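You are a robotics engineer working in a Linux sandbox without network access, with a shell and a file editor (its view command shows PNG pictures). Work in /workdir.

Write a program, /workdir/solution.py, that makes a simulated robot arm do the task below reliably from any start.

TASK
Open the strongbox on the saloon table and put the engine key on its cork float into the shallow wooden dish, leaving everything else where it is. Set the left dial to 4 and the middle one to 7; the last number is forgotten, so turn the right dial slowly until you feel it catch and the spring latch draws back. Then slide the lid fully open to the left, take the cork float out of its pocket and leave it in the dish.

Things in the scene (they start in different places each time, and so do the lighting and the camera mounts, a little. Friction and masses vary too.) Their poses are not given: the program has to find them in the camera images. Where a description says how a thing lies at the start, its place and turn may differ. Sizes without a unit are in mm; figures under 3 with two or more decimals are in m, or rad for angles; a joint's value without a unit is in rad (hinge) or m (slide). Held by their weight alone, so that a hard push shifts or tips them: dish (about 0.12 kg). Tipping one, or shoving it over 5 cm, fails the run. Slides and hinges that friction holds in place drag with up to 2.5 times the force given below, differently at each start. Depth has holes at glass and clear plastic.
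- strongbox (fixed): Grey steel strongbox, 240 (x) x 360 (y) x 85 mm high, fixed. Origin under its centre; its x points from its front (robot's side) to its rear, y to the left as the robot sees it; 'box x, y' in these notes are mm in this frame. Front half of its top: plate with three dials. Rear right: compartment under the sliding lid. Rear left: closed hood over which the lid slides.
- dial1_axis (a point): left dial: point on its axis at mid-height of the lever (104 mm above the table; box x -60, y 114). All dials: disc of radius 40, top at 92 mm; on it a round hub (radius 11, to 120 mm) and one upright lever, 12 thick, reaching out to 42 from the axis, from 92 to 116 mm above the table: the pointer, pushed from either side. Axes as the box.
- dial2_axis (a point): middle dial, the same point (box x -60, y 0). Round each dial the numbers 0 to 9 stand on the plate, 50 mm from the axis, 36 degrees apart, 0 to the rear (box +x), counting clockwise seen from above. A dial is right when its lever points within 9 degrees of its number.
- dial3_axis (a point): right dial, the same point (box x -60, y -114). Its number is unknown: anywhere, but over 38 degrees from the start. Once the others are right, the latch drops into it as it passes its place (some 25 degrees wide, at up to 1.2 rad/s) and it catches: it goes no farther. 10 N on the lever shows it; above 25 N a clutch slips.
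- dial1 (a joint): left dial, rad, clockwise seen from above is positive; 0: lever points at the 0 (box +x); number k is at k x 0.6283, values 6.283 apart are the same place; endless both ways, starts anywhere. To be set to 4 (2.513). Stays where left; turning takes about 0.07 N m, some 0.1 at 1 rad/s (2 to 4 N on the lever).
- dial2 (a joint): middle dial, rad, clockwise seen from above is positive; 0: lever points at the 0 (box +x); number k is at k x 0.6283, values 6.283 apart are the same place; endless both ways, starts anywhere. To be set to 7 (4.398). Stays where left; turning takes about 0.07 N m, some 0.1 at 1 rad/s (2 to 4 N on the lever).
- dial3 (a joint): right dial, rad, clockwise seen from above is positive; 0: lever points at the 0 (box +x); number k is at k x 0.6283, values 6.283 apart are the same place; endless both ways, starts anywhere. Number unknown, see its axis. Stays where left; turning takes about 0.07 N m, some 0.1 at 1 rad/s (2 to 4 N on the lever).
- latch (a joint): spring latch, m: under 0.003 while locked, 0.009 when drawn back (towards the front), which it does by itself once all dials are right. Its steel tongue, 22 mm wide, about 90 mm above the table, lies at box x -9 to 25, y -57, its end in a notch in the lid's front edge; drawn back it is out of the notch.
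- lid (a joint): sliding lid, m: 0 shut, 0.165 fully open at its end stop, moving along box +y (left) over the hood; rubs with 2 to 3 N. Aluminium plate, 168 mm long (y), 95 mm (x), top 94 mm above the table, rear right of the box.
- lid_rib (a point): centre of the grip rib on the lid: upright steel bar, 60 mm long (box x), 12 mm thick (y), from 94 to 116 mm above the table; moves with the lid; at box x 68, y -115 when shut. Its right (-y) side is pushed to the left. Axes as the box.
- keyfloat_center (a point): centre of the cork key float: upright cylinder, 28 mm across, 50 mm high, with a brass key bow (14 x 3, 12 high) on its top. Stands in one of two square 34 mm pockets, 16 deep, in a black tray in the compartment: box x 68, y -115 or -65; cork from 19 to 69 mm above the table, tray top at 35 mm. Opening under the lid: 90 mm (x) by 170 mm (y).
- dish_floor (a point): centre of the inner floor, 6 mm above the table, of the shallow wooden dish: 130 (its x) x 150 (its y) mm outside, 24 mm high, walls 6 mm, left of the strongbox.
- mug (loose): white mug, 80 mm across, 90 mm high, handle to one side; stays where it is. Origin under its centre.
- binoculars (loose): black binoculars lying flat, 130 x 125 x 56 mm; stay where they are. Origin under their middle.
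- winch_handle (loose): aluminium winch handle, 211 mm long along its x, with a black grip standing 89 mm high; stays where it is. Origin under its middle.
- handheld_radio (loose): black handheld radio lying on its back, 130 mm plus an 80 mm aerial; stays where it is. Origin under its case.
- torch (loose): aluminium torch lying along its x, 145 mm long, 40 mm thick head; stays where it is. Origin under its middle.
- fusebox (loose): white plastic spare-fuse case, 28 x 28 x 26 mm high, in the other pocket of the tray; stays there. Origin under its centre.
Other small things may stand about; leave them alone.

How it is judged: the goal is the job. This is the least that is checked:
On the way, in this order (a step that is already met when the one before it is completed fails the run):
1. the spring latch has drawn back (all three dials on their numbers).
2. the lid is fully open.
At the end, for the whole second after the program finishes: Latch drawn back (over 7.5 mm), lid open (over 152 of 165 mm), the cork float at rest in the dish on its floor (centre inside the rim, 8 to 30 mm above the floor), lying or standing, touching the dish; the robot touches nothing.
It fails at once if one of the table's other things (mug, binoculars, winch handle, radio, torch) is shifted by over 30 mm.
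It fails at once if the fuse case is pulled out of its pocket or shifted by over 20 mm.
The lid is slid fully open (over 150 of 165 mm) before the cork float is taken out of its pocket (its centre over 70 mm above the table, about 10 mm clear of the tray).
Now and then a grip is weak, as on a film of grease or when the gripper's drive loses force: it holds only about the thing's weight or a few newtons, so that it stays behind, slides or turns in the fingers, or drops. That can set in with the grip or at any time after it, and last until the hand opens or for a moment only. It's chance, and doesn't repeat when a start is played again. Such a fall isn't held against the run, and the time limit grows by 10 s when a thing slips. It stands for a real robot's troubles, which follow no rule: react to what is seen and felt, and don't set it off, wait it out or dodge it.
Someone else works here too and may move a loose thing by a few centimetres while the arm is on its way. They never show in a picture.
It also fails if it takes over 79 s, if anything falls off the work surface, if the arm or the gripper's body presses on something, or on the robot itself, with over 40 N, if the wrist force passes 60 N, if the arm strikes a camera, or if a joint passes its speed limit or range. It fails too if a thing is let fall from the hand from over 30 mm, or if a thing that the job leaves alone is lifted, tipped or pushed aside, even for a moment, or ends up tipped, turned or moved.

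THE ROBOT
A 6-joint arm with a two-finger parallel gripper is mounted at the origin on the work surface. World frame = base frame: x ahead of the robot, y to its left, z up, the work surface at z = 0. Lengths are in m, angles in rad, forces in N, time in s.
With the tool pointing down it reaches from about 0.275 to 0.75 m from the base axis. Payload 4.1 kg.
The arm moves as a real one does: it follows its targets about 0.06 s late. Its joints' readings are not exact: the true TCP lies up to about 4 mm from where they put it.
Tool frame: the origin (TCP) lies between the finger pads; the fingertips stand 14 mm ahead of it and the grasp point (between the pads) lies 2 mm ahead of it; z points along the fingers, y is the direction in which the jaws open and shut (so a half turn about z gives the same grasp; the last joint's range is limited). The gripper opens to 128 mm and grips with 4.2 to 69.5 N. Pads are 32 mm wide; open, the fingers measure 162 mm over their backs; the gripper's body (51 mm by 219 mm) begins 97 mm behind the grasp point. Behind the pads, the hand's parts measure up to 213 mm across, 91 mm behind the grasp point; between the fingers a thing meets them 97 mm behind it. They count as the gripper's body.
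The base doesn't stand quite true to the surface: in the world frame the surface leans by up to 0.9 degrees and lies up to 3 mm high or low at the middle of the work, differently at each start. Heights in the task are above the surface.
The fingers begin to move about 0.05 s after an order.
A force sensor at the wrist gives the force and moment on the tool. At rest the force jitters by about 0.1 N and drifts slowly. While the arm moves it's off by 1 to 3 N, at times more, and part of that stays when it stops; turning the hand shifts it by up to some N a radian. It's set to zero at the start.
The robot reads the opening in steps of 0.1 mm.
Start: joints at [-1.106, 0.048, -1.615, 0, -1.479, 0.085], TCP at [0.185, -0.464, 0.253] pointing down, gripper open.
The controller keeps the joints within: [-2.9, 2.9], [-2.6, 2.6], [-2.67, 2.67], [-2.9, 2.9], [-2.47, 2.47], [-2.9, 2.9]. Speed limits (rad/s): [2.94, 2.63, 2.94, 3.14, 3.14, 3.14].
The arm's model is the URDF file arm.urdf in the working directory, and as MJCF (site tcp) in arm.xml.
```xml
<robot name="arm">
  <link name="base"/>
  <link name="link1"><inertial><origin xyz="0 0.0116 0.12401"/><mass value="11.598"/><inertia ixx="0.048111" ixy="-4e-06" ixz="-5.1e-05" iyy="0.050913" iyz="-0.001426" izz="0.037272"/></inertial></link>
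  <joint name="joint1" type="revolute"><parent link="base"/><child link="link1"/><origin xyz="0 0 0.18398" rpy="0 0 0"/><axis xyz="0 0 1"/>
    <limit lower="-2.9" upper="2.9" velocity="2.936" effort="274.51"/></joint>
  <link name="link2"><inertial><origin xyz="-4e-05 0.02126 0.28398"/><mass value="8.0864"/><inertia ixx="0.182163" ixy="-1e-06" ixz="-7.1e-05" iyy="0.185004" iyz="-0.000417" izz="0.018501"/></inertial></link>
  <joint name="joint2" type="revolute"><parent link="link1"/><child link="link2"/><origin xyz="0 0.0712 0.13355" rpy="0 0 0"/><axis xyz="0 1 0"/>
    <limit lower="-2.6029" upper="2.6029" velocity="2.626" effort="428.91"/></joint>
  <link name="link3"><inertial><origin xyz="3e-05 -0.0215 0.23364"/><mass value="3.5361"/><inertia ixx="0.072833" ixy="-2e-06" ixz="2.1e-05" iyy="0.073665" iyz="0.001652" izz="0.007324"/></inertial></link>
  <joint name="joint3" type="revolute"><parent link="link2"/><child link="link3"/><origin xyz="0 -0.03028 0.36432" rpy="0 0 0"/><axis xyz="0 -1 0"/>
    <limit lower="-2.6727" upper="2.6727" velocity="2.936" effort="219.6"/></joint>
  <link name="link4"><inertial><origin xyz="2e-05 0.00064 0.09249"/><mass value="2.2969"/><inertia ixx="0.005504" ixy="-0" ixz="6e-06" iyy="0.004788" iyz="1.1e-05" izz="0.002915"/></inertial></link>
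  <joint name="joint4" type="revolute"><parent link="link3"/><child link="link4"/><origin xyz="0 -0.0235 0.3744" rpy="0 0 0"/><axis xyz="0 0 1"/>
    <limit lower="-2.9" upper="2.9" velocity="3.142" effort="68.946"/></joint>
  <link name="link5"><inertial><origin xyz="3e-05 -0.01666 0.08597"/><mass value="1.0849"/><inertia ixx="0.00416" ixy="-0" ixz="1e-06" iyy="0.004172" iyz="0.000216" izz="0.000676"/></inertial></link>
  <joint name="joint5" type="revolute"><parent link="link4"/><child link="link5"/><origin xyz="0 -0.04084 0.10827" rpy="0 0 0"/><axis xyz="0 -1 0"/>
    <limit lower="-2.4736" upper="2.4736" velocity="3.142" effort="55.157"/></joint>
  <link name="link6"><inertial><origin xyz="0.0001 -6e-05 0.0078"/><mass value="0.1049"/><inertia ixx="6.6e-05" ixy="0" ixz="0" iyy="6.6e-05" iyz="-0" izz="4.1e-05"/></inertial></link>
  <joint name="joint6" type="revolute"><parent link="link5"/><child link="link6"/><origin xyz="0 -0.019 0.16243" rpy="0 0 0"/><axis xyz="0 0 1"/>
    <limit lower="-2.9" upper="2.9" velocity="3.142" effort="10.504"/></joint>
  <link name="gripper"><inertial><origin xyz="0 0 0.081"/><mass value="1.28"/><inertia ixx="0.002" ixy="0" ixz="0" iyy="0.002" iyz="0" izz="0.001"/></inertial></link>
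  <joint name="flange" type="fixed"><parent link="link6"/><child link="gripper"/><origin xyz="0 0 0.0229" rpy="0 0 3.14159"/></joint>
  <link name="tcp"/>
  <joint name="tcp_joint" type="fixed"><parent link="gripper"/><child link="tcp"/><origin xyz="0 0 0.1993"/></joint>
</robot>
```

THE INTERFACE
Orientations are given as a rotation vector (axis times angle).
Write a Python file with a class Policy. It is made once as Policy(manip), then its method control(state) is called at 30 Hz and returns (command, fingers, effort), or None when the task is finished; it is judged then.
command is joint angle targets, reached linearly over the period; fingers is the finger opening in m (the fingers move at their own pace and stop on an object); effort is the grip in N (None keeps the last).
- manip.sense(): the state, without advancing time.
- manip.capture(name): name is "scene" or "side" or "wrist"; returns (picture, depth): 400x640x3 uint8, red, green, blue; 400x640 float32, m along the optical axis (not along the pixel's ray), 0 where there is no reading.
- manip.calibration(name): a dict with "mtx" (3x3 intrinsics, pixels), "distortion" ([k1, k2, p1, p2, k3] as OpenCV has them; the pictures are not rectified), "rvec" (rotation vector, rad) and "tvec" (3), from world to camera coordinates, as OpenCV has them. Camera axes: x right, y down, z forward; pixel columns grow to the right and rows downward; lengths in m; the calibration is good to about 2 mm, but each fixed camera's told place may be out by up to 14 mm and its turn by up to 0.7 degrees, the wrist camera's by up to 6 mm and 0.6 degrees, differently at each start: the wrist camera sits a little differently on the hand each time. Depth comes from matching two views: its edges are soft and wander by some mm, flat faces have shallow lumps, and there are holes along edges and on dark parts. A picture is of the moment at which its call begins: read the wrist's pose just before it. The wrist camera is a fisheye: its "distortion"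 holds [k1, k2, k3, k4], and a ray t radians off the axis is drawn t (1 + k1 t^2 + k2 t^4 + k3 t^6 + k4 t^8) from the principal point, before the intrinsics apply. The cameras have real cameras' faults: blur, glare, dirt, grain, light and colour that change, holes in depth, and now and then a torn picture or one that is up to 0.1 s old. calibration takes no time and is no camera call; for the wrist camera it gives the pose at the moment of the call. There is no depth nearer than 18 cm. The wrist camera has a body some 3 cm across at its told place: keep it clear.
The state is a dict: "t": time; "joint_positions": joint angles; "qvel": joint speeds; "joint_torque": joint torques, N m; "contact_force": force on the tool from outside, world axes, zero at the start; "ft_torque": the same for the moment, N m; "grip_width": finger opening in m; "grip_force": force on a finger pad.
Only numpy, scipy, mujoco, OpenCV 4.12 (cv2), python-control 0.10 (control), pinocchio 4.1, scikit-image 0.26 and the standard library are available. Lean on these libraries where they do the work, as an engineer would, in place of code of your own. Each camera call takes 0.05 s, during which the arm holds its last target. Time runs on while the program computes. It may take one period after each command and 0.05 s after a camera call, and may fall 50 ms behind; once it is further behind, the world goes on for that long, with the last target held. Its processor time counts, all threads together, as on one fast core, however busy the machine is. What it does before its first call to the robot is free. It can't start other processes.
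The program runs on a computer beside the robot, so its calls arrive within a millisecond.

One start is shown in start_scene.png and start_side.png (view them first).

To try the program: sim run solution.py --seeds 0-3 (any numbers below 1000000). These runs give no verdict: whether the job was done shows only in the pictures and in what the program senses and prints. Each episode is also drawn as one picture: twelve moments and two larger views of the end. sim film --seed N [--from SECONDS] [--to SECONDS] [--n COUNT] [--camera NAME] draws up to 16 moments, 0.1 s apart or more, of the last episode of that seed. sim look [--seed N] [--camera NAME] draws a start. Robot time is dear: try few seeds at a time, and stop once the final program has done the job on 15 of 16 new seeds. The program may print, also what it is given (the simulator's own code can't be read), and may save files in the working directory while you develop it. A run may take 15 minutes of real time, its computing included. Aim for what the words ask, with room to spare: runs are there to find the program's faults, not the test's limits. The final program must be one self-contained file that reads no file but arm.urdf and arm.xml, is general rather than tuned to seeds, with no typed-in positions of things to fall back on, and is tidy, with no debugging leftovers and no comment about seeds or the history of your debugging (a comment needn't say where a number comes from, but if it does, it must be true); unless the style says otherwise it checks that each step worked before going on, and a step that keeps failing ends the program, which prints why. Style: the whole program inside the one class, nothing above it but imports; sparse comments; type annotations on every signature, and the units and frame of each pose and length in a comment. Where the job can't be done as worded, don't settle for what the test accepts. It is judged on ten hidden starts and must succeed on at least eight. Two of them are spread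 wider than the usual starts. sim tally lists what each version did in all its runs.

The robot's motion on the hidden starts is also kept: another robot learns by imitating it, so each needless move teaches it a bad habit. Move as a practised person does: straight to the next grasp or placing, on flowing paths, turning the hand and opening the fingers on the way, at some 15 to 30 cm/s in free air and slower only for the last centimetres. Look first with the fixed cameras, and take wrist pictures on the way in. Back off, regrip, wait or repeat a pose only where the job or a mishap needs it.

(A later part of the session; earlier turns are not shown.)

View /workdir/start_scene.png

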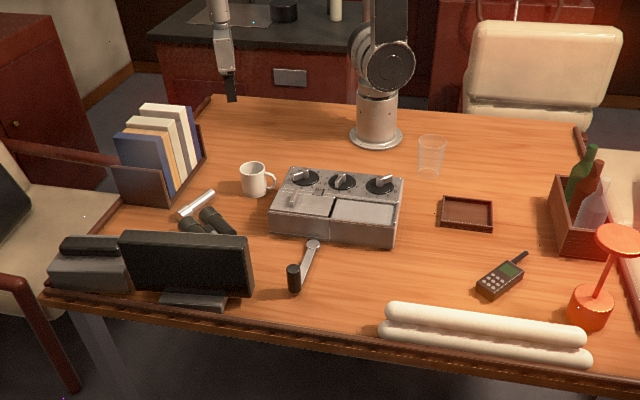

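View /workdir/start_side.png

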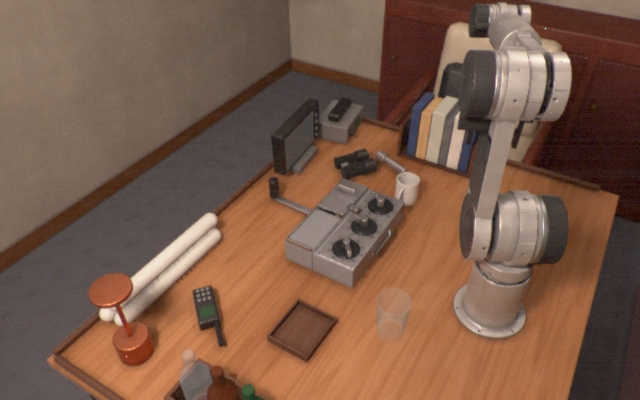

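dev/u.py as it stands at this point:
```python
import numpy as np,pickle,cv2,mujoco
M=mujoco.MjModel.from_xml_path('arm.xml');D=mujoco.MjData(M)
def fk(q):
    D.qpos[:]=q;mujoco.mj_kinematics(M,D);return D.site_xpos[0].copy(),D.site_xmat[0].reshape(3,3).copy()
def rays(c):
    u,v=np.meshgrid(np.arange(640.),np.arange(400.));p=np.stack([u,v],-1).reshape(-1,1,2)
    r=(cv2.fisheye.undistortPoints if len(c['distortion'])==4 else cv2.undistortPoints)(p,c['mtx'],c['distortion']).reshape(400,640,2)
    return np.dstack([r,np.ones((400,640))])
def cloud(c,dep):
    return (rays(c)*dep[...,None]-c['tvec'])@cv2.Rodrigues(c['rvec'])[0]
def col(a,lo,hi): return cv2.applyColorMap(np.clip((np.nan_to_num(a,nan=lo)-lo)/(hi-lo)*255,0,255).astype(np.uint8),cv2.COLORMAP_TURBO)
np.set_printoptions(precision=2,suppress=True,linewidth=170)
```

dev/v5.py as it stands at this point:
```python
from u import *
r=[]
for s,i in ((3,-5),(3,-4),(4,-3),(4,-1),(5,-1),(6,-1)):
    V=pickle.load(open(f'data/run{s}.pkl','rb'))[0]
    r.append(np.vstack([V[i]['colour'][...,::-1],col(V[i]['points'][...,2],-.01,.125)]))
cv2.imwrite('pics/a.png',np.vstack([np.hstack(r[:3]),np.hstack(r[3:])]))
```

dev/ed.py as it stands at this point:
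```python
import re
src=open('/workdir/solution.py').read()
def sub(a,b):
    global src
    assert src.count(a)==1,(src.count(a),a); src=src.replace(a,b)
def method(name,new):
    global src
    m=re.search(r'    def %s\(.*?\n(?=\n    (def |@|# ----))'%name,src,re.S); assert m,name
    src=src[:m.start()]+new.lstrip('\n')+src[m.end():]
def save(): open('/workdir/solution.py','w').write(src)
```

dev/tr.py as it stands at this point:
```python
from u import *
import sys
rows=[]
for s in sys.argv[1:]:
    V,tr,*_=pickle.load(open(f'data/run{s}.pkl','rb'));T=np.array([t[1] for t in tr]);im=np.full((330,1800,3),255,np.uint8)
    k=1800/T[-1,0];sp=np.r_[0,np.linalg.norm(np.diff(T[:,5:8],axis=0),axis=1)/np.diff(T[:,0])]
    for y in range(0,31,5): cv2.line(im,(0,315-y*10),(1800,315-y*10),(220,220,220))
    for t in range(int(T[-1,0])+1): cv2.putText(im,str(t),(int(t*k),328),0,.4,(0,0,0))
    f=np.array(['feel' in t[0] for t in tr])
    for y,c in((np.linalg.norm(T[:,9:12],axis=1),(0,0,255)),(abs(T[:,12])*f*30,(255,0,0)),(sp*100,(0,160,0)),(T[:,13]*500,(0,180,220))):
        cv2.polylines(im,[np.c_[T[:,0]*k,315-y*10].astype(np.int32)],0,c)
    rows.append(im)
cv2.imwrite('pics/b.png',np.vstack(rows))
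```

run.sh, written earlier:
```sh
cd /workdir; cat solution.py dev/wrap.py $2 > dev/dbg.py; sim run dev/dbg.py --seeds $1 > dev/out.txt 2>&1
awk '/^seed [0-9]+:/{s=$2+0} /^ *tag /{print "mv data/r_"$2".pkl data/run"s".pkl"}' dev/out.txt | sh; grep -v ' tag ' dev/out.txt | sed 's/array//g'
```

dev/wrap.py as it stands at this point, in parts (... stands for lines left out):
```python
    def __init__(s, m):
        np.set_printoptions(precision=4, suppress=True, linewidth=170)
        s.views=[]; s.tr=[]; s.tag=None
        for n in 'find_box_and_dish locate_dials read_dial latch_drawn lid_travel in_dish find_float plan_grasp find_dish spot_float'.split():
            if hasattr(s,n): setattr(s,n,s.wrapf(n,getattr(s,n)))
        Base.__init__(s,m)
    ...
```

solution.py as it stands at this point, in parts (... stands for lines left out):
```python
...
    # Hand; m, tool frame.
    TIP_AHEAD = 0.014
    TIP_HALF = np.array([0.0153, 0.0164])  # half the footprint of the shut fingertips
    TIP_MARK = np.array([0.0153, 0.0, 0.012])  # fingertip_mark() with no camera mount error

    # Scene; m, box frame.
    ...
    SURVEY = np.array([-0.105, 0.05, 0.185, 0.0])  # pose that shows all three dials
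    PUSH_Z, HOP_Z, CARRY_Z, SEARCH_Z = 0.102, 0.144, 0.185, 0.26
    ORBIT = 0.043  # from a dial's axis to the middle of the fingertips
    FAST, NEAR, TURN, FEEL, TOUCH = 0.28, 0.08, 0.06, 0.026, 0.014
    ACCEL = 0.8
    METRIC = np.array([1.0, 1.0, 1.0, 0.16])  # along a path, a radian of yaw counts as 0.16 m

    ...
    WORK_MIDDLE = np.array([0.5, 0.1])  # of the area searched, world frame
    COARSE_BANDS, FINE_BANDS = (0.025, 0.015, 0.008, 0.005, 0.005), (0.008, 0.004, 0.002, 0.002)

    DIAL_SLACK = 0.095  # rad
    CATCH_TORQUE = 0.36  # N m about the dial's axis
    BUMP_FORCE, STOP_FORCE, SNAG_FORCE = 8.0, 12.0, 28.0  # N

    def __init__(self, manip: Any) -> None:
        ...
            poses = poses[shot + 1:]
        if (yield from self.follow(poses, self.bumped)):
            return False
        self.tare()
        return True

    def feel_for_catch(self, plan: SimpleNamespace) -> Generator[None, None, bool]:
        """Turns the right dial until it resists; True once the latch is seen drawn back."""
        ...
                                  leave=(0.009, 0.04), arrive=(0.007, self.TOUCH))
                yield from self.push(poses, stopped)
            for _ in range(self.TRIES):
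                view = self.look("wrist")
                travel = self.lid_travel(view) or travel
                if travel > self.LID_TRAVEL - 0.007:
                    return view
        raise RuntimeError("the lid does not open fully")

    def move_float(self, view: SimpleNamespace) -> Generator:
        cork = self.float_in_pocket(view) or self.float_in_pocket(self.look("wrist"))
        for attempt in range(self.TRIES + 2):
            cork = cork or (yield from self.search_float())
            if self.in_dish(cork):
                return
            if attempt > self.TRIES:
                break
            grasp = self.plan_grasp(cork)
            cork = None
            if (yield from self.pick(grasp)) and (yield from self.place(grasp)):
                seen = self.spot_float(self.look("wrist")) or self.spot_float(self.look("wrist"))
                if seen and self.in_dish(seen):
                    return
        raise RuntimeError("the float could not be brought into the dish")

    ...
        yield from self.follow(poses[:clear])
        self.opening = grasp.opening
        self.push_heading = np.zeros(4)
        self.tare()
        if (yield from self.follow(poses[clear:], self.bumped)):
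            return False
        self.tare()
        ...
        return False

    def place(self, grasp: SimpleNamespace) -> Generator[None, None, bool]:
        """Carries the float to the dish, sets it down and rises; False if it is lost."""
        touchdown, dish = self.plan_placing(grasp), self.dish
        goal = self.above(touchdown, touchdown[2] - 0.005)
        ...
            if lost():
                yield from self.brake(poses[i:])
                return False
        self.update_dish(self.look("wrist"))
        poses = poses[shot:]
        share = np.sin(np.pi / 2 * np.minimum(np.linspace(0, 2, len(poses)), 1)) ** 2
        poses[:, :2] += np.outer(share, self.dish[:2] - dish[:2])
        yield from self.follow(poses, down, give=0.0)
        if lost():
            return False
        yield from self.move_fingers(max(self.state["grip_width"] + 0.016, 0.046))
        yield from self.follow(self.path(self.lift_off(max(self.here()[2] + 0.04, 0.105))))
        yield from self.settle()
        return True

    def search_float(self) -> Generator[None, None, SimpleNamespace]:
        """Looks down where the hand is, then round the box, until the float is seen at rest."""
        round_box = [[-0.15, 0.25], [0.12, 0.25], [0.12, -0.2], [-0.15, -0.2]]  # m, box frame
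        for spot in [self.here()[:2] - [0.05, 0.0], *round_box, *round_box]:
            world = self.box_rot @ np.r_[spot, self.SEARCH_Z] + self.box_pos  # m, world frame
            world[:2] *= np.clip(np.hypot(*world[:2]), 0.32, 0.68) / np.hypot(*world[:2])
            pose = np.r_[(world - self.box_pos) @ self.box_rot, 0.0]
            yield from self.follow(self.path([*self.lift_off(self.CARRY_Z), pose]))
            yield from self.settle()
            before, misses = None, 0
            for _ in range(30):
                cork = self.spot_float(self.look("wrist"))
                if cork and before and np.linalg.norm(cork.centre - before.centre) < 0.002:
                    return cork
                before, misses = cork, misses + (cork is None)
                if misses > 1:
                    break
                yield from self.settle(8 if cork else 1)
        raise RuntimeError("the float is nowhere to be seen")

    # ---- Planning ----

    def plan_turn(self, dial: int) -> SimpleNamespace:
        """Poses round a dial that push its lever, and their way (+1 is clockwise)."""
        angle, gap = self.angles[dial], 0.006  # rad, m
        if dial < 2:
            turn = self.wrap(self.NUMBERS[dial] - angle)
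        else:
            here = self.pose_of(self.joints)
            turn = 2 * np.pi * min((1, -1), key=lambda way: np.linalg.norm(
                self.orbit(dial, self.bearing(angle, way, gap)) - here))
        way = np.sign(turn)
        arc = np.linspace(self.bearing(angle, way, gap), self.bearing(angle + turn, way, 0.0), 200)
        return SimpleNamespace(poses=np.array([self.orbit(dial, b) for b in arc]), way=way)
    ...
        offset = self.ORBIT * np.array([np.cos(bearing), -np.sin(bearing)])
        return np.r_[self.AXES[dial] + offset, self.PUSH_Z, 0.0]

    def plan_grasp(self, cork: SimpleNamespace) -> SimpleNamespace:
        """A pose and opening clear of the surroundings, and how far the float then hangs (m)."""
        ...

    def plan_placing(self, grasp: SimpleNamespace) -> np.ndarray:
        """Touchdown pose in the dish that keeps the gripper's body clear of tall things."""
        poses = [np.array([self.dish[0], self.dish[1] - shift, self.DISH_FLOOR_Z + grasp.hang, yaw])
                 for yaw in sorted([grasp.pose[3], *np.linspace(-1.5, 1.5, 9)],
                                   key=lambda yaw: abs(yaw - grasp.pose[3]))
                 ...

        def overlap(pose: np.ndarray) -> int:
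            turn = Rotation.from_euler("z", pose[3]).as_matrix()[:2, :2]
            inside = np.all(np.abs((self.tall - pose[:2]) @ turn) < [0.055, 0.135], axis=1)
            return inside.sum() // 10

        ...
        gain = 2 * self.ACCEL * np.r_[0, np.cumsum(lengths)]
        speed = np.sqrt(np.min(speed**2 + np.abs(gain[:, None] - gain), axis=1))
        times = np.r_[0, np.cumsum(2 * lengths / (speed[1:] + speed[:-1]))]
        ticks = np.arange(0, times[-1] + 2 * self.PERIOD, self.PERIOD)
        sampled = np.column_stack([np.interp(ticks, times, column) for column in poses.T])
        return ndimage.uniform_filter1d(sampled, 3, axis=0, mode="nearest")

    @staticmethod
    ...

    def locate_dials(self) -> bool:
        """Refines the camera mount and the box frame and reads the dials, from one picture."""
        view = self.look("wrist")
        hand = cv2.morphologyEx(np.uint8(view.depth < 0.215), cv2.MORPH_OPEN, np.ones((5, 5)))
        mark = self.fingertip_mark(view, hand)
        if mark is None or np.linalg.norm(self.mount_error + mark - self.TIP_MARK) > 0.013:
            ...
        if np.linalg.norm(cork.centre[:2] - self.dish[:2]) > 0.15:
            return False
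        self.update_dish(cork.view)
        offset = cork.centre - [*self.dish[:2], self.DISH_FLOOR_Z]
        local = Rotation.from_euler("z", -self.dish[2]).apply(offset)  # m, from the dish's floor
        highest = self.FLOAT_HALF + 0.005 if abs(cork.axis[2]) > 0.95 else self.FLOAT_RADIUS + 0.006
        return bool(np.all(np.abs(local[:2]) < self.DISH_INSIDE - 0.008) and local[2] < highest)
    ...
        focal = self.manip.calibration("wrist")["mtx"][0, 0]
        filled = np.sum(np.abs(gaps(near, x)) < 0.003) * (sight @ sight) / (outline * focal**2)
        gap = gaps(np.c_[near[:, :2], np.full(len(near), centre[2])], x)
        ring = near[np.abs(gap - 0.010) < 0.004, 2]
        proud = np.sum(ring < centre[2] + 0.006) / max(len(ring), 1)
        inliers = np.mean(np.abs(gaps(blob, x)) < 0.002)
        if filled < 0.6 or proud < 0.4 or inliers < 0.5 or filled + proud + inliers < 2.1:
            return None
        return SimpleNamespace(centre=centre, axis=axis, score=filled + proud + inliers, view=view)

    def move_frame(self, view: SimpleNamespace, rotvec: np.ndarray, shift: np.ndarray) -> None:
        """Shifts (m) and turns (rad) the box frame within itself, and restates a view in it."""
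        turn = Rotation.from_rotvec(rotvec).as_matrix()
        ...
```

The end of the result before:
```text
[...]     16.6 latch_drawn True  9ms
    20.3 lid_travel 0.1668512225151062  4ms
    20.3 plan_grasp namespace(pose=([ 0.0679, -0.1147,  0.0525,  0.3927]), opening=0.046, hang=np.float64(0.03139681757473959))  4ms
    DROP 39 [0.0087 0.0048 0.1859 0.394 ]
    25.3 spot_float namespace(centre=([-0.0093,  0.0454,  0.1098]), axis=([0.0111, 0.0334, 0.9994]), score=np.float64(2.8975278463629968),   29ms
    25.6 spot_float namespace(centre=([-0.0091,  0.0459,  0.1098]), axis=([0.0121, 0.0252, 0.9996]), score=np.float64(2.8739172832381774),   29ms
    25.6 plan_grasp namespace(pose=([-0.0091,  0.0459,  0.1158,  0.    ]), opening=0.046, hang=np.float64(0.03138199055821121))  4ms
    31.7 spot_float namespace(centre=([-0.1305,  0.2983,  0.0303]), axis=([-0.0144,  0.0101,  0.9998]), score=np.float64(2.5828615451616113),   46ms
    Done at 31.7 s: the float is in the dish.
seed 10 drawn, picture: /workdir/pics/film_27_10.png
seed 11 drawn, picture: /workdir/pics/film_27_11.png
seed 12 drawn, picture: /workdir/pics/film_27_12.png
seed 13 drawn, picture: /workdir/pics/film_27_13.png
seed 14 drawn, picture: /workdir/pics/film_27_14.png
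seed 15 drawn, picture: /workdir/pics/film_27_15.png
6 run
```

```bash
cd /workdir; cat > dev/v5.py <<'E'
from u import *
r=[]
for s,i in ((10,-3),(10,-1),(14,-3)):
    V=pickle.load(open(f'data/run{s}.pkl','rb'))[0]
    r.append(np.vstack([V[i]['colour'][...,::-1],col(V[i]['points'][...,2],-.01,.06)]))
cv2.imwrite('pics/a.png',np.hstack(r))
for s,a,b in((10,27.9,28.7),(11,30.9,31.8)):
  tr=pickle.load(open(f'data/run{s}.pkl','rb'))[1]
  for n,t in tr:
    if a<t[0]<b: print(n,round(t[0],2),t[5:8]*1000,t[9:12],t[13:15]*[1000,1])
E
python3 dev/v5.py
```

View /workdir/pics/a.png

```text
move_float/pick/follow/settle 27.93 [-92.69 261.66  22.96] [0.1  2.34 5.12] [55.94  3.83]
move_float/search_float/follow 27.97 [-92.94 261.57  24.06] [-0.68 -0.68 -0.54] [55.94  0.  ]
move_float/search_float/follow 28.0 [-92.67 262.03  25.2 ] [-0.6   0.34  0.15] [55.94  0.  ]
move_float/search_float/follow 28.03 [-92.15 262.67  26.06] [-0.56  0.44  0.34] [55.94  0.  ]
move_float/search_float/follow 28.07 [-91.91 262.95  26.6 ] [ 0.    0.94 -0.16] [55.94  0.  ]
move_float/search_float/follow 28.1 [-92.15 262.7   27.04] [ 0.2   0.41 -0.64] [55.94  0.  ]
move_float/search_float/follow 28.13 [-92.78 262.01  27.7 ] [-0.42 -0.26 -0.43] [55.94  0.  ]
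move_float/search_float/follow 28.17 [-93.6  261.17  28.96] [-0.32  0.16  0.16] [55.94  0.  ]
move_float/search_float/follow 28.2 [-94.38 260.36  31.16] [-1.76 -0.23 -0.59] [55.94  0.  ]
move_float/search_float/follow 28.23 [-94.95 259.72  34.53] [-0.92  0.28 -0.84] [55.94  0.  ]
move_float/search_float/follow 28.27 [-95.23 259.36  39.21] [-0.52  0.6  -1.65] [55.94  0.  ]
move_float/search_float/follow 28.3 [-95.26 259.3   45.2 ] [-1.3   0.34 -2.04] [55.94  0.  ]
move_float/search_float/follow 28.33 [-95.1  259.45  52.39] [ 0.3  -0.65 -2.49] [55.94  0.  ]
move_float/search_float/follow 28.37 [-94.89 259.7   60.61] [-0.6   0.56 -2.45] [55.94  0.  ]
move_float/search_float/follow 28.4 [-94.65 260.    69.68] [-1.23  1.   -2.33] [55.94  0.  ]
move_float/search_float/follow 28.43 [-94.38 260.36  79.43] [-1.7   1.4  -0.31] [55.94  0.  ]
move_float/search_float/follow 28.47 [-94.07 260.78  89.59] [ 0.27  0.15 -0.3 ] [55.94  0.  ]
move_float/search_float/follow 28.5 [-93.74 261.23  99.9 ] [ 1.7   1.14 -0.56] [55.94  0.  ]
move_float/search_float/follow 28.53 [-93.46 261.69 110.18] [0.06 2.08 0.76] [55.94  0.  ]
move_float/search_float/follow 28.57 [-93.31 262.05 120.23] [0.68 1.25 0.93] [55.94  0.  ]
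move_float/search_float/follow 28.6 [-93.31 262.31 129.96] [ 1.27 -0.03 -0.59] [55.94  0.  ]
move_float/search_float/follow 28.63 [-93.45 262.39 139.27] [ 0.07  0.94 -0.18] [55.94  0.  ]
move_float/search_float/follow 28.67 [-93.85 262.39 148.12] [-1.57  1.39 -0.82] [55.94  0.  ]
move_float/place/follow 30.92 [-62.67 450.94  33.57] [ 1.14 -0.94 -1.31] [27.25 20.  ]
move_float/place/follow 30.95 [-62.42 451.1   29.84] [ 0.06 -0.97 -1.83] [27.25 20.  ]
move_float/place/follow 30.98 [-61.94 451.42  27.08] [ 0.61 -1.12 -1.33] [27.25 20.  ]
move_float/place/follow 31.02 [-61.29 451.88  25.14] [ 0.79 -1.23 -0.52] [27.25 20.  ]
move_float/place/follow 31.05 [-60.55 452.46  23.86] [ 0.43 -0.56 -0.47] [27.25 20.  ]
move_float/place/follow 31.08 [-59.82 453.02  23.02] [ 0.53 -0.18 -0.1 ] [27.25 20.  ]
move_float/place/follow 31.12 [-59.2  453.55  22.46] [ 0.43 -0.11  0.01] [27.25 20.  ]
move_float/place/follow 31.15 [-58.68 453.99  22.08] [-0.    0.05  0.78] [27.25 20.  ]
move_float/place/follow 31.18 [-58.31 454.31  21.75] [0.18 0.02 0.4 ] [27.25 20.  ]
move_float/place/follow 31.22 [-58.09 454.53  21.39] [ 0.64 -0.18  0.3 ] [27.25 20.  ]
move_float/place/follow 31.25 [-58.   454.63  20.96] [ 0.39 -0.61  0.1 ] [27.25 20.  ]
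move_float/place/follow 31.28 [-58.02 454.64  20.44] [-0.03 -0.29  0.36] [27.25 20.  ]
move_float/place/follow 31.32 [-58.14 454.59  19.85] [ 0.62 -0.71  0.44] [27.25 20.  ]
move_float/place/follow 31.35 [-58.3  454.51  19.18] [ 0.47 -0.58  0.81] [27.25 20.  ]
move_float/place/follow/settle 31.38 [-58.27 454.49  18.78] [-2.77  0.68 25.53] [27.25 20.  ]
move_float/place/follow/settle 31.42 [-58.23 454.47  18.6 ] [-3.86  0.58 31.5 ] [27.25 20.  ]
move_float/place/follow/settle 31.45 [-58.24 454.49  18.78] [-1.62  0.08  8.4 ] [27.25 20.  ]
move_float/place/move_fingers/settle 31.48 [-57.96 454.63  19.27] [ 0.22 -0.83  0.22] [27.25 20.  ]
move_float/place/move_fingers/settle 31.52 [-57.45 454.92  19.66] [ 0.68 -0.14  0.48] [27.25 20.  ]
move_float/place/move_fingers/settle 31.55 [-57.14 455.1   19.85] [0.76 0.46 0.89] [28.03  0.  ]
move_float/place/move_fingers 31.58 [-57.16 455.09  19.82] [ 0.5  -0.25  0.71] [31.83  0.  ]
move_float/place/move_fingers 31.62 [-57.31 455.    19.73] [ 0.75 -0.29  0.72] [37.34  0.  ]
move_float/place/move_fingers 31.65 [-57.45 454.93  19.62] [ 0.51 -0.41  0.47] [41.66  0.  ]
move_float/place/move_fingers 31.68 [-57.58 454.84  19.48] [ 0.57 -0.54  0.38] [43.89  0.  ]
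move_float/place/move_fingers 31.72 [-57.7  454.77  19.35] [ 0.77 -0.47  0.81] [44.93  0.  ]
move_float/place/move_fingers 31.75 [-57.81 454.71  19.21] [ 0.68 -0.29  0.77] [45.46  0.  ]
move_float/place/follow 31.78 [-57.92 454.64  19.08] [ 0.76 -0.37  0.64] [45.72  0.  ]
```

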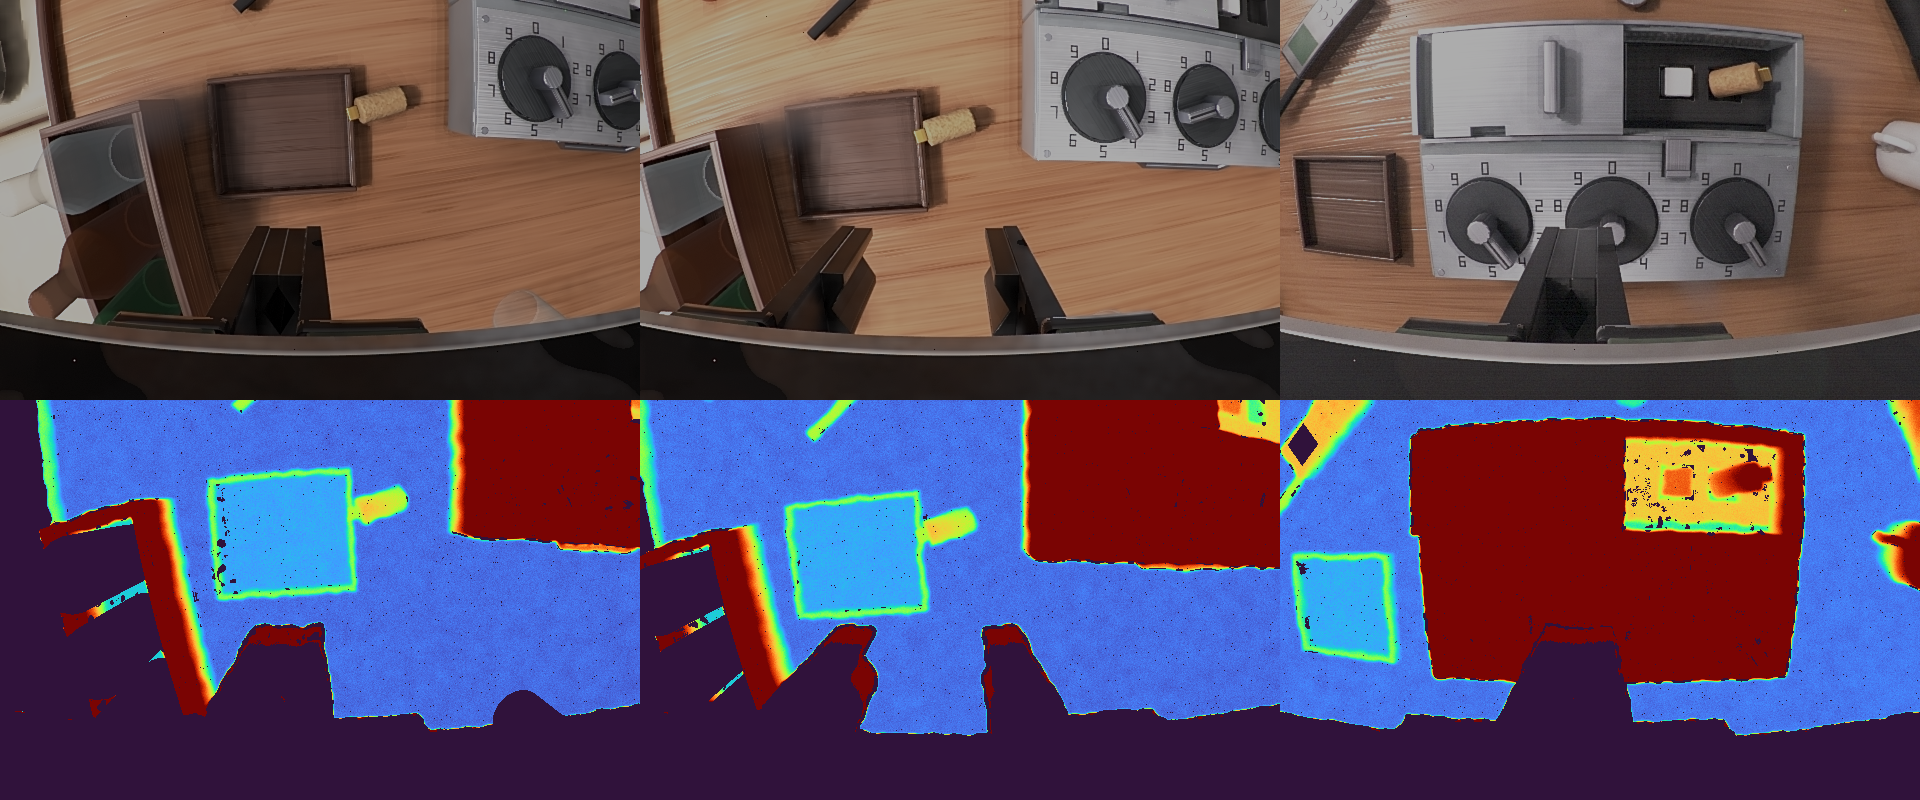

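```bash
cd /workdir; cat > dev/e3.py <<'E'
from ed import *
method('plan_grasp','''
    def plan_grasp(self, cork: SimpleNamespace) -> SimpleNamespace | None:
        """A clear pose and opening, and the float's reach below and above the fingertips (m)."""
        centre, axis = cork.centre, cork.axis
        around = self.surroundings(cork)
        tall, around = around[around[:, 2] > 0.07], around[np.hypot(*around[:, :2].T) < 0.075]

        # Each jaw setting: yaw (rad), opening (m), cost. Heights (m) count from the float's centre.
        if abs(axis[2]) > 0.8:
            lowest, highest, slides = 0.006, 0.016, (0.0, -0.005, 0.005)
            jaws = [(yaw, opening, abs(yaw) + 50 * (0.046 - opening))
                    for yaw in np.arange(-4, 5) * np.pi / 8 for opening in (0.046, 0.036)]
        else:
            lowest, highest, slides = -0.009, 0.012 * abs(axis[2]), np.arange(-2, 3) * 0.008
            heading = np.arctan2(axis[1], axis[0])
            jaws = [(heading + skew, opening, 3 * abs(skew) + 30 * (0.056 - opening))
                    for skew in (0.0, -0.3, 0.3) for opening in (0.056, 0.046, 0.036)]
            jaws.append((heading + np.pi / 2, 0.084, 4.0))
        options = [(cost + 100 * abs(slide) + 400 * (0.006 - margin), yaw, opening, slide, margin)
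                   for yaw, opening, cost in jaws for slide in slides for margin in (0.006, 0.002)]
        best_cost, best = np.inf, None
        for cost, yaw, opening, slide, margin in sorted(options):
            if cost >= best_cost:
                break
            turn = Rotation.from_euler("z", yaw).as_matrix()[:2, :2]
            x, y = np.abs(around[:, :2] @ turn - [slide, 0]).T - [[0], [opening / 2]]
            reach = self.TIP_HALF + margin
            under_tips = around[(x < reach[0]) & (y > -0.002) & (y < reach[1]), 2]
            under_body = tall[np.all(np.abs(tall[:, :2] @ turn - [slide, 0])
                                     < self.BODY_HALF + margin, axis=1), 2] - self.BODY_ABOVE
            z = max(lowest, np.sort(np.r_[[-1.0] * 4, under_tips, under_body])[-4] + 0.003)
            cost += 100 * (z - lowest)
            if z <= highest and cost < best_cost:
                pose = np.r_[centre + [*(slide * turn[:, 0]), z], self.wrap(yaw, np.pi)]
                half = self.FLOAT_HALF * abs(axis[2]) + self.FLOAT_RADIUS * np.hypot(*axis[:2])
                best = SimpleNamespace(pose=pose, opening=opening, below=half + z, above=half - z)
                best_cost = cost
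        return best
''')
sub("grasp.hang","grasp.below")
sub("< [0.055, 0.135], axis=1)","< self.BODY_HALF + 0.025, axis=1)")
sub("    TIP_MARK =","    BODY_HALF, BODY_ABOVE = np.array([0.026, 0.110]), 0.1  # gripper's body, from the fingertips\n    TIP_MARK =")
sub('''    def move_frame(''','''    def surroundings(self, cork: SimpleNamespace) -> np.ndarray:
        """Points round the float, less itself, the hand and smeared edges; m from its centre."""
        depth = cork.view.depth
        solid = (depth > 0.21) & (cv2.morphologyEx(depth, cv2.MORPH_GRADIENT, np.ones((3, 3))) < 0.005)
        points = cork.view.points[solid][::3] - cork.centre
        points = points[np.hypot(*points[:, :2].T) < 0.14]
        along = points @ cork.axis
        off_axis = np.linalg.norm(points - np.outer(along, cork.axis), axis=1)
        body = (off_axis < self.FLOAT_RADIUS + 0.005) & (np.abs(along) < self.FLOAT_HALF + 0.005)
        key = (off_axis < 0.010) & (np.abs(along) < self.FLOAT_HALF + 0.016)
        return points[~(body | key)]

    def sag(self, view: SimpleNamespace, grasp: SimpleNamespace) -> float:
        """How far the held float has slid down between the fingers (m)."""
        tip = self.here()
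        heights = self.patch(view, tip, (0.009, 0.009))[:, 2] - tip[2]
        heights = heights[heights > -0.03]
        sag = grasp.above - np.median(heights) if len(heights) > 100 else 0.0
        if self.state["grip_width"] < 0.018:  # it hangs by the key
            sag = max(sag, grasp.above + 0.006)
        return sag if sag > 0.004 else 0.0

    def move_frame(''')
sub('''        self.update_dish(self.look("wrist"))
''','''        view = self.look("wrist")
        self.update_dish(view)
''')
sub("poses[:, :2] += np.outer(share, self.dish[:2] - dish[:2])","poses[:, :3] += np.outer(share, np.r_[self.dish[:2] - dish[:2], self.sag(view, grasp)])")
sub("down, give=0.0)","down, give=0.0005)")
method('move_float','''
    def move_float(self, view: SimpleNamespace) -> Generator:
        cork = self.float_in_pocket(view) or self.float_in_pocket(self.look("wrist"))
        cork = cork or (yield from self.search_float())
        for _ in range(self.TRIES + 1):
            grasp = self.plan_grasp(cork)
            if grasp and (yield from self.pick(grasp)) and not (yield from self.place(grasp)):
                self.opening = grasp.opening
            cork = yield from self.search_float()
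            if self.in_dish(cork):
                return
        raise RuntimeError("the float could not be brought into the dish" if grasp
                           else "the float lies where the fingers cannot get round it")
''')
sub('''        yield from self.follow(self.path(self.lift_off(max(self.here()[2] + 0.04, 0.105))))
        yield from self.settle()
''','')
sub("Carries the float to the dish, sets it down and rises; False if it is lost.","Carries the float to the dish and sets it down; False if it is lost on the way.")
method('search_float','''
    def search_float(self) -> Generator[None, None, SimpleNamespace]:
        """Rises clear and looks down; failing that, looks from higher up and then round the box."""
        here = self.here()
        over_box = np.all(np.abs(here[:2]) < [0.15, 0.21])
        if stops := self.lift_off(self.HOP_Z if over_box else self.PUSH_Z):
            yield from self.follow(self.path(stops))
        if cork := (yield from self.float_at_rest()):
            return cork
        round_box = [[-0.15, 0.25], [0.12, 0.25], [0.12, -0.2], [-0.15, -0.2]]  # m, box frame
        for spot in [here[:2] - [0.05, 0.0], *round_box]:
            world = self.box_rot @ np.r_[spot, self.SEARCH_Z] + self.box_pos  # m, world frame
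            world[:2] *= np.clip(np.hypot(*world[:2]), 0.32, 0.68) / np.hypot(*world[:2])
            pose = np.r_[(world - self.box_pos) @ self.box_rot, 0.0]
            yield from self.follow(self.path([*self.lift_off(self.CARRY_Z), pose]))
            if cork := (yield from self.float_at_rest()):
                return cork
        raise RuntimeError("the float is nowhere to be seen")

    def float_at_rest(self) -> Generator[None, None, SimpleNamespace | None]:
        """The float, once two wrist pictures agree on its place; None if it is out of view."""
        before, misses = None, 0
        for _ in range(25):
            yield from self.settle(6 if before and abs(before.axis[2]) < 0.95 else 2)
            cork = self.spot_float(self.look("wrist"))
            if cork and before and np.linalg.norm(cork.centre - before.centre) < 0.0025:
                return cork
            before, misses = cork, misses + (cork is None)
            if misses > 2:
                break
        return None
''')
sub('''        offset = cork.centre - [*self.dish[:2], self.DISH_FLOOR_Z]
''','''        table = self.fit_table(cork.view.points[::6, ::6].reshape(-1, 3), self.FINE_BANDS)
        offset = cork.centre - [*self.dish[:2], table @ [*self.dish[:2], 1] + self.DISH_FLOOR_Z]
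''')
sub('''        if filled < 0.6 or proud < 0.4 or inliers < 0.5 or filled + proud + inliers < 2.1:
            return None
        return SimpleNamespace(centre=centre, axis=axis, score=filled + proud + inliers, view=view)
''','''        score = min(filled, 0.9) + proud + inliers
        if filled < 0.68 or proud < 0.4 or inliers < 0.5 or score < 2.1:
            return None
        return SimpleNamespace(centre=centre, axis=axis, score=score, view=view)
''')
sub("        ring = near[np.abs(gap - 0.010) < 0.004, 2]\n","        ring = near[(np.abs(gap - 0.010) < 0.004) & (near[:, 2] < centre[2] + 0.04), 2]\n")
sub('''        ticks = np.arange(0, times[-1] + 2 * self.PERIOD, self.PERIOD)
''','''        ticks = self.PERIOD * np.arange(-1, times[-1] / self.PERIOD + 4)
''')
sub("uniform_filter1d(sampled, 3,","uniform_filter1d(sampled, 7,")
sub("ACCEL = 0.8","ACCEL = 1.0")
sub("0.026, 0.014\n","0.026, 0.011\n")
sub("DIAL_SLACK = 0.095","DIAL_SLACK = 0.105")
sub('''        self.tare()
        yield from self.move_fingers(0.0)''','''        self.tare()
        self.effort = self.FLOAT_GRIP
        yield from self.move_fingers(0.0)''')
sub("    BUMP_FORCE,","    FLOAT_GRIP = 14.0  # N\n    BUMP_FORCE,")
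save()
E
grep -q "def surroundings" solution.py || python3 dev/e3.py; sed -i 's/find_dish spot_float/spot_float sag plan_placing/' dev/wrap.py
sh dev/run.sh 20-27 | grep -v -e find_box -e drawn,| cut -c1-170; python3 dev/tr.py 20 21 22 23
```

View /workdir/pics/b.png

```text
seed 20: ran (29.17 s, 0.28 s of it while the program computed)
  peaks (forces smoothed over 0.04 s; joint_speed as a share of its limit): {'wrist_N': 16.67, 'joint_speed': 0.32}; upsets: ['dish was moved 26 mm at 3.7 s']
  printed:
    3.0 locate_dials True (([ 126.2, -105.5,   15.4]), ([ 0.4945, -0.008 , -0.0003]), ([-0.0012,  0.0003, -0.0044])) 35ms
    7.2 read_dial None [   1.7 -105.5   15.4] 15ms
    9.9 read_dial None [ 1.7 -0.2 15.4] 20ms
    16.7 latch_drawn True  9ms
    20.5 lid_travel 0.1663232296705246  4ms
    20.5 plan_grasp namespace(pose=([ 0.0676, -0.1157,  0.0521,  0.    ]), opening=0.046, below=np.float64(0.0318672583722494), above=np.float64(0.019867258372249404))  4
    22.6 plan_placing [-0.1449  0.33    0.0379  0.    ]  2ms
    25.0 sag 0.0  4ms
    27.6 spot_float namespace(centre=([-0.1714,  0.3508,  0.03  ]), axis=([-0.002 , -0.014 ,  0.9999]), score=np.float64(2.776735263341472),   39ms
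    27.8 spot_float namespace(centre=([-0.1717,  0.3513,  0.0297]), axis=([ 0.0073, -0.0014,  1.    ]), score=np.float64(2.7102646427630877),   33ms
    27.8 in_dish True  34ms
    Done at 27.8 s: the float is in the dish.
seed 21: ran (33.09 s, 0.33 s of it while the program computed)
  peaks (forces smoothed over 0.04 s; joint_speed as a share of its limit): {'wrist_N': 17.36, 'joint_speed': 0.28}
  printed:
    3.2 locate_dials True (([  86.1, -140.2,   18.9]), ([0.5225, 0.0391, 0.0018]), ([ 0.0008, -0.    , -0.003 ])) 30ms
    6.6 read_dial None [  -0.3 -140.2   18.9] 11ms
    10.2 read_dial None [-0.3  0.5 18.9] 16ms
    20.8 latch_drawn True  12ms
    24.6 lid_travel 0.16765059530735016  8ms
    24.6 plan_grasp namespace(pose=([ 0.067 , -0.1149,  0.0509,  0.    ]), opening=0.046, below=np.float64(0.031051723210719764), above=np.float64(0.019051723210719768)) 
    26.7 plan_placing [-0.2029  0.3466  0.0371  0.    ]  3ms
    29.3 sag 0.0  4ms
    31.5 spot_float namespace(centre=([-0.2048,  0.3483,  0.0341]), axis=([-0.007 , -0.0342,  0.9994]), score=np.float64(2.7228680851063833),   61ms
    31.6 spot_float namespace(centre=([-0.2048,  0.3475,  0.0341]), axis=([-0.0125, -0.0238,  0.9996]), score=np.float64(2.7263787393601007),   33ms
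    31.6 in_dish True  31ms
    Done at 31.6 s: the float is in the dish.
seed 22: ran (32.47 s, 0.28 s of it while the program computed)
  peaks (forces smoothed over 0.04 s; joint_speed as a share of its limit): {'wrist_N': 18.43, 'joint_speed': 0.3}
  printed:
    3.5 locate_dials True (([-119.9,  134.6,   29.8]), ([ 0.5912,  0.1131, -0.0026]), ([-0.0028,  0.0009, -0.0009])) 30ms
    7.6 read_dial None [  0.2 134.6  29.8] 17ms
    11.0 read_dial None [ 0.2 -0.2 29.8] 16ms
    20.2 latch_drawn True  11ms
    24.0 lid_travel 0.1667371392250061  8ms
    24.0 plan_grasp namespace(pose=([ 0.0672, -0.1162,  0.0499,  0.    ]), opening=0.046, below=np.float64(0.031386421916036994), above=np.float64(0.01938642191603699))  
    26.1 plan_placing [-0.0969  0.3356  0.0374  0.    ]  0ms
    28.5 sag 0.0  4ms
    30.9 spot_float namespace(centre=([-0.0923,  0.3453,  0.0322]), axis=([0.0153, 0.0119, 0.9998]), score=np.float64(2.7441915227629514),   37ms
    31.1 spot_float namespace(centre=([-0.092 ,  0.3447,  0.0324]), axis=([ 0.    , -0.0035,  1.    ]), score=np.float64(2.707531501564972),   35ms
    31.1 in_dish True  33ms
    Done at 31.1 s: the float is in the dish.
seed 23: ran (29.93 s, 0.33 s of it while the program computed)
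  peaks (forces smoothed over 0.04 s; joint_speed as a share of its limit): {'wrist_N': 12.49, 'joint_speed': 0.33}; upsets: ['dish was moved 27 mm at 3.9 s']
  printed:
    3.2 locate_dials True (([ 162.8, -120.2,   67.8]), ([0.4773, 0.0695, 0.0026]), ([-0.0027,  0.    , -0.0047])) 34ms
    8.1 read_dial None [  -0.6 -120.2   67.8] 19ms
    11.6 read_dial None [-0.6  2.1 67.8] 15ms
    17.6 latch_drawn True  10ms
    21.6 lid_travel 0.167819082736969  4ms
    21.6 plan_grasp namespace(pose=([ 0.0682, -0.114 ,  0.0518,  0.    ]), opening=0.046, below=np.float64(0.031138650049917498), above=np.float64(0.0191386500499175))  5
    23.7 plan_placing [-0.0665  0.3499  0.0371  0.    ]  0ms
    26.0 sag 0.0  0ms
    28.3 spot_float namespace(centre=([-0.0442,  0.3742,  0.0338]), axis=([0.0118, 0.0257, 0.9996]), score=np.float64(2.726626948291836),   73ms
    28.4 spot_float namespace(centre=([-0.044 ,  0.374 ,  0.0337]), axis=([-0.0016,  0.0104,  0.9999]), score=np.float64(2.7394553726749633),   70ms
    28.4 in_dish True  32ms
    Done at 28.4 s: the float is in the dish.
seed 24: ran (32.25 s, 0.3 s of it while the program computed)
  peaks (forces smoothed over 0.04 s; joint_speed as a share of its limit): {'wrist_N': 12.34, 'joint_speed': 0.3}
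  printed:
    2.9 locate_dials True (([-129.2,   86.9,   24.3]), ([ 0.5311, -0.0509,  0.0016]), ([ 0.0039, -0.0052, -0.0001])) 28ms
    6.6 read_dial None [-0.8 86.9 24.3] 38ms
    9.9 read_dial None [-0.8  0.6 24.3] 17ms
    20.1 latch_drawn True  9ms
    23.9 lid_travel 0.1659020632505417  4ms
    23.9 plan_grasp namespace(pose=([ 0.0667, -0.0653,  0.0498,  0.    ]), opening=0.046, below=np.float64(0.031235267834493388), above=np.float64(0.01923526783449339))  
    25.9 plan_placing [-0.1307  0.3206  0.0372  0.    ]  1ms
    28.1 sag 0.0  4ms
    30.7 spot_float namespace(centre=([-0.1336,  0.3251,  0.0299]), axis=([-0.0228,  0.0216,  0.9995]), score=np.float64(2.6901771316579426),   50ms
    30.8 spot_float namespace(centre=([-0.1336,  0.3258,  0.0301]), axis=([-0.025 ,  0.0041,  0.9997]), score=np.float64(2.708465048274471),   52ms
    30.8 in_dish True  36ms
    Done at 30.8 s: the float is in the dish.
seed 25: ran (28.4 s, 0.35 s of it while the program computed)
  peaks (forces smoothed over 0.04 s; joint_speed as a share of its limit): {'wrist_N': 11.7, 'joint_speed': 0.31}
  printed:
    3.1 locate_dials True (([-63.3,  73.1,  62.3]), ([0.5285, 0.0258, 0.0028]), ([-0.0032, -0.0042, -0.0015])) 31ms
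    5.9 read_dial None [ 0.  73.1 62.3] 29ms
    9.1 read_dial None [ 0.  -0.4 62.3] 18ms
    15.6 latch_drawn True  19ms
    19.4 lid_travel 0.16607868671417236  0ms
    19.4 plan_grasp namespace(pose=([ 0.0668, -0.116 ,  0.0498,  0.    ]), opening=0.046, below=np.float64(0.03127146578352508), above=np.float64(0.019271465783525087))  
    21.5 plan_placing [-0.1803  0.3503  0.0373  0.    ]  2ms
    24.0 sag 0.0  3ms
    26.8 spot_float namespace(centre=([-0.1875,  0.3557,  0.0297]), axis=([ 0.0111, -0.0061,  0.9999]), score=np.float64(2.7432659536448663),   34ms
    26.9 spot_float namespace(centre=([-0.1876,  0.355 ,  0.0297]), axis=([-0.033 , -0.0061,  0.9994]), score=np.float64(2.748035298035298),   38ms
    26.9 in_dish True  41ms
    Done at 26.9 s: the float is in the dish.
seed 26: ran (28.54 s, 0.28 s of it while the program computed)
  peaks (forces smoothed over 0.04 s; joint_speed as a share of its limit): {'wrist_N': 12.2, 'joint_speed': 0.31}
  printed:
    2.7 locate_dials True (([-44.4, -64.3,  65.1]), ([ 0.5302, -0.1335, -0.0018]), ([-0.0057, -0.0021, -0.003 ])) 37ms
    5.6 read_dial None [ -0.8 -64.3  65.1] 16ms
    8.3 read_dial None [-0.8  1.7 65.1] 19ms
    15.7 latch_drawn True  9ms
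    19.7 lid_travel 0.16811208426952362  4ms
    19.7 plan_grasp namespace(pose=([ 0.0687, -0.1139,  0.0515,  0.    ]), opening=0.046, below=np.float64(0.031315602493113964), above=np.float64(0.01931560249311396))  
    21.8 plan_placing [-0.1606  0.3398  0.0373  0.    ]  2ms
    24.3 sag 0.0  0ms
    27.0 spot_float namespace(centre=([-0.1675,  0.3437,  0.0299]), axis=([0.0234, 0.0113, 0.9997]), score=np.float64(2.7083238657033),   28ms
    27.1 spot_float namespace(centre=([-0.1674,  0.3441,  0.0298]), axis=([-0.0044,  0.0264,  0.9996]), score=np.float64(2.7571378207822708),   27ms
    27.1 in_dish True  32ms
    Done at 27.1 s: the float is in the dish.
seed 27: ran (29.53 s, 0.37 s of it while the program computed)
  peaks (forces smoothed over 0.04 s; joint_speed as a share of its limit): {'wrist_N': 15.24, 'joint_speed': 0.3}; upsets: ['dish was moved 32 mm at 3.9 s']
  printed:
    3.3 locate_dials True (([ 69.3, 135.8,  65.2]), ([0.5086, 0.0782, 0.0016]), ([-0.0005,  0.0036, -0.0004])) 32ms
    7.0 read_dial None [ -0.3 135.8  65.2] 19ms
    10.5 read_dial None [-0.3 -0.9 65.2] 12ms
    17.6 latch_drawn True  8ms
    21.5 lid_travel 0.1674305945634842  4ms
    21.5 plan_grasp namespace(pose=([ 0.0675, -0.065 ,  0.0503,  0.    ]), opening=0.046, below=np.float64(0.03135022100431092), above=np.float64(0.01935022100431092))  4
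    23.4 plan_placing [-0.1483  0.3291  0.0374  0.    ]  0ms
    25.7 sag 0.0  0ms
    27.9 spot_float namespace(centre=([-0.1707,  0.3553,  0.0345]), axis=([-0.0284,  0.0101,  0.9995]), score=np.float64(2.77261491323554),   80ms
    28.1 spot_float namespace(centre=([-0.1709,  0.3554,  0.0344]), axis=([-0.0316, -0.0028,  0.9995]), score=np.float64(2.778539722285454),   44ms
    28.1 in_dish True  33ms
    Done at 28.1 s: the float is in the dish.
8 run
```

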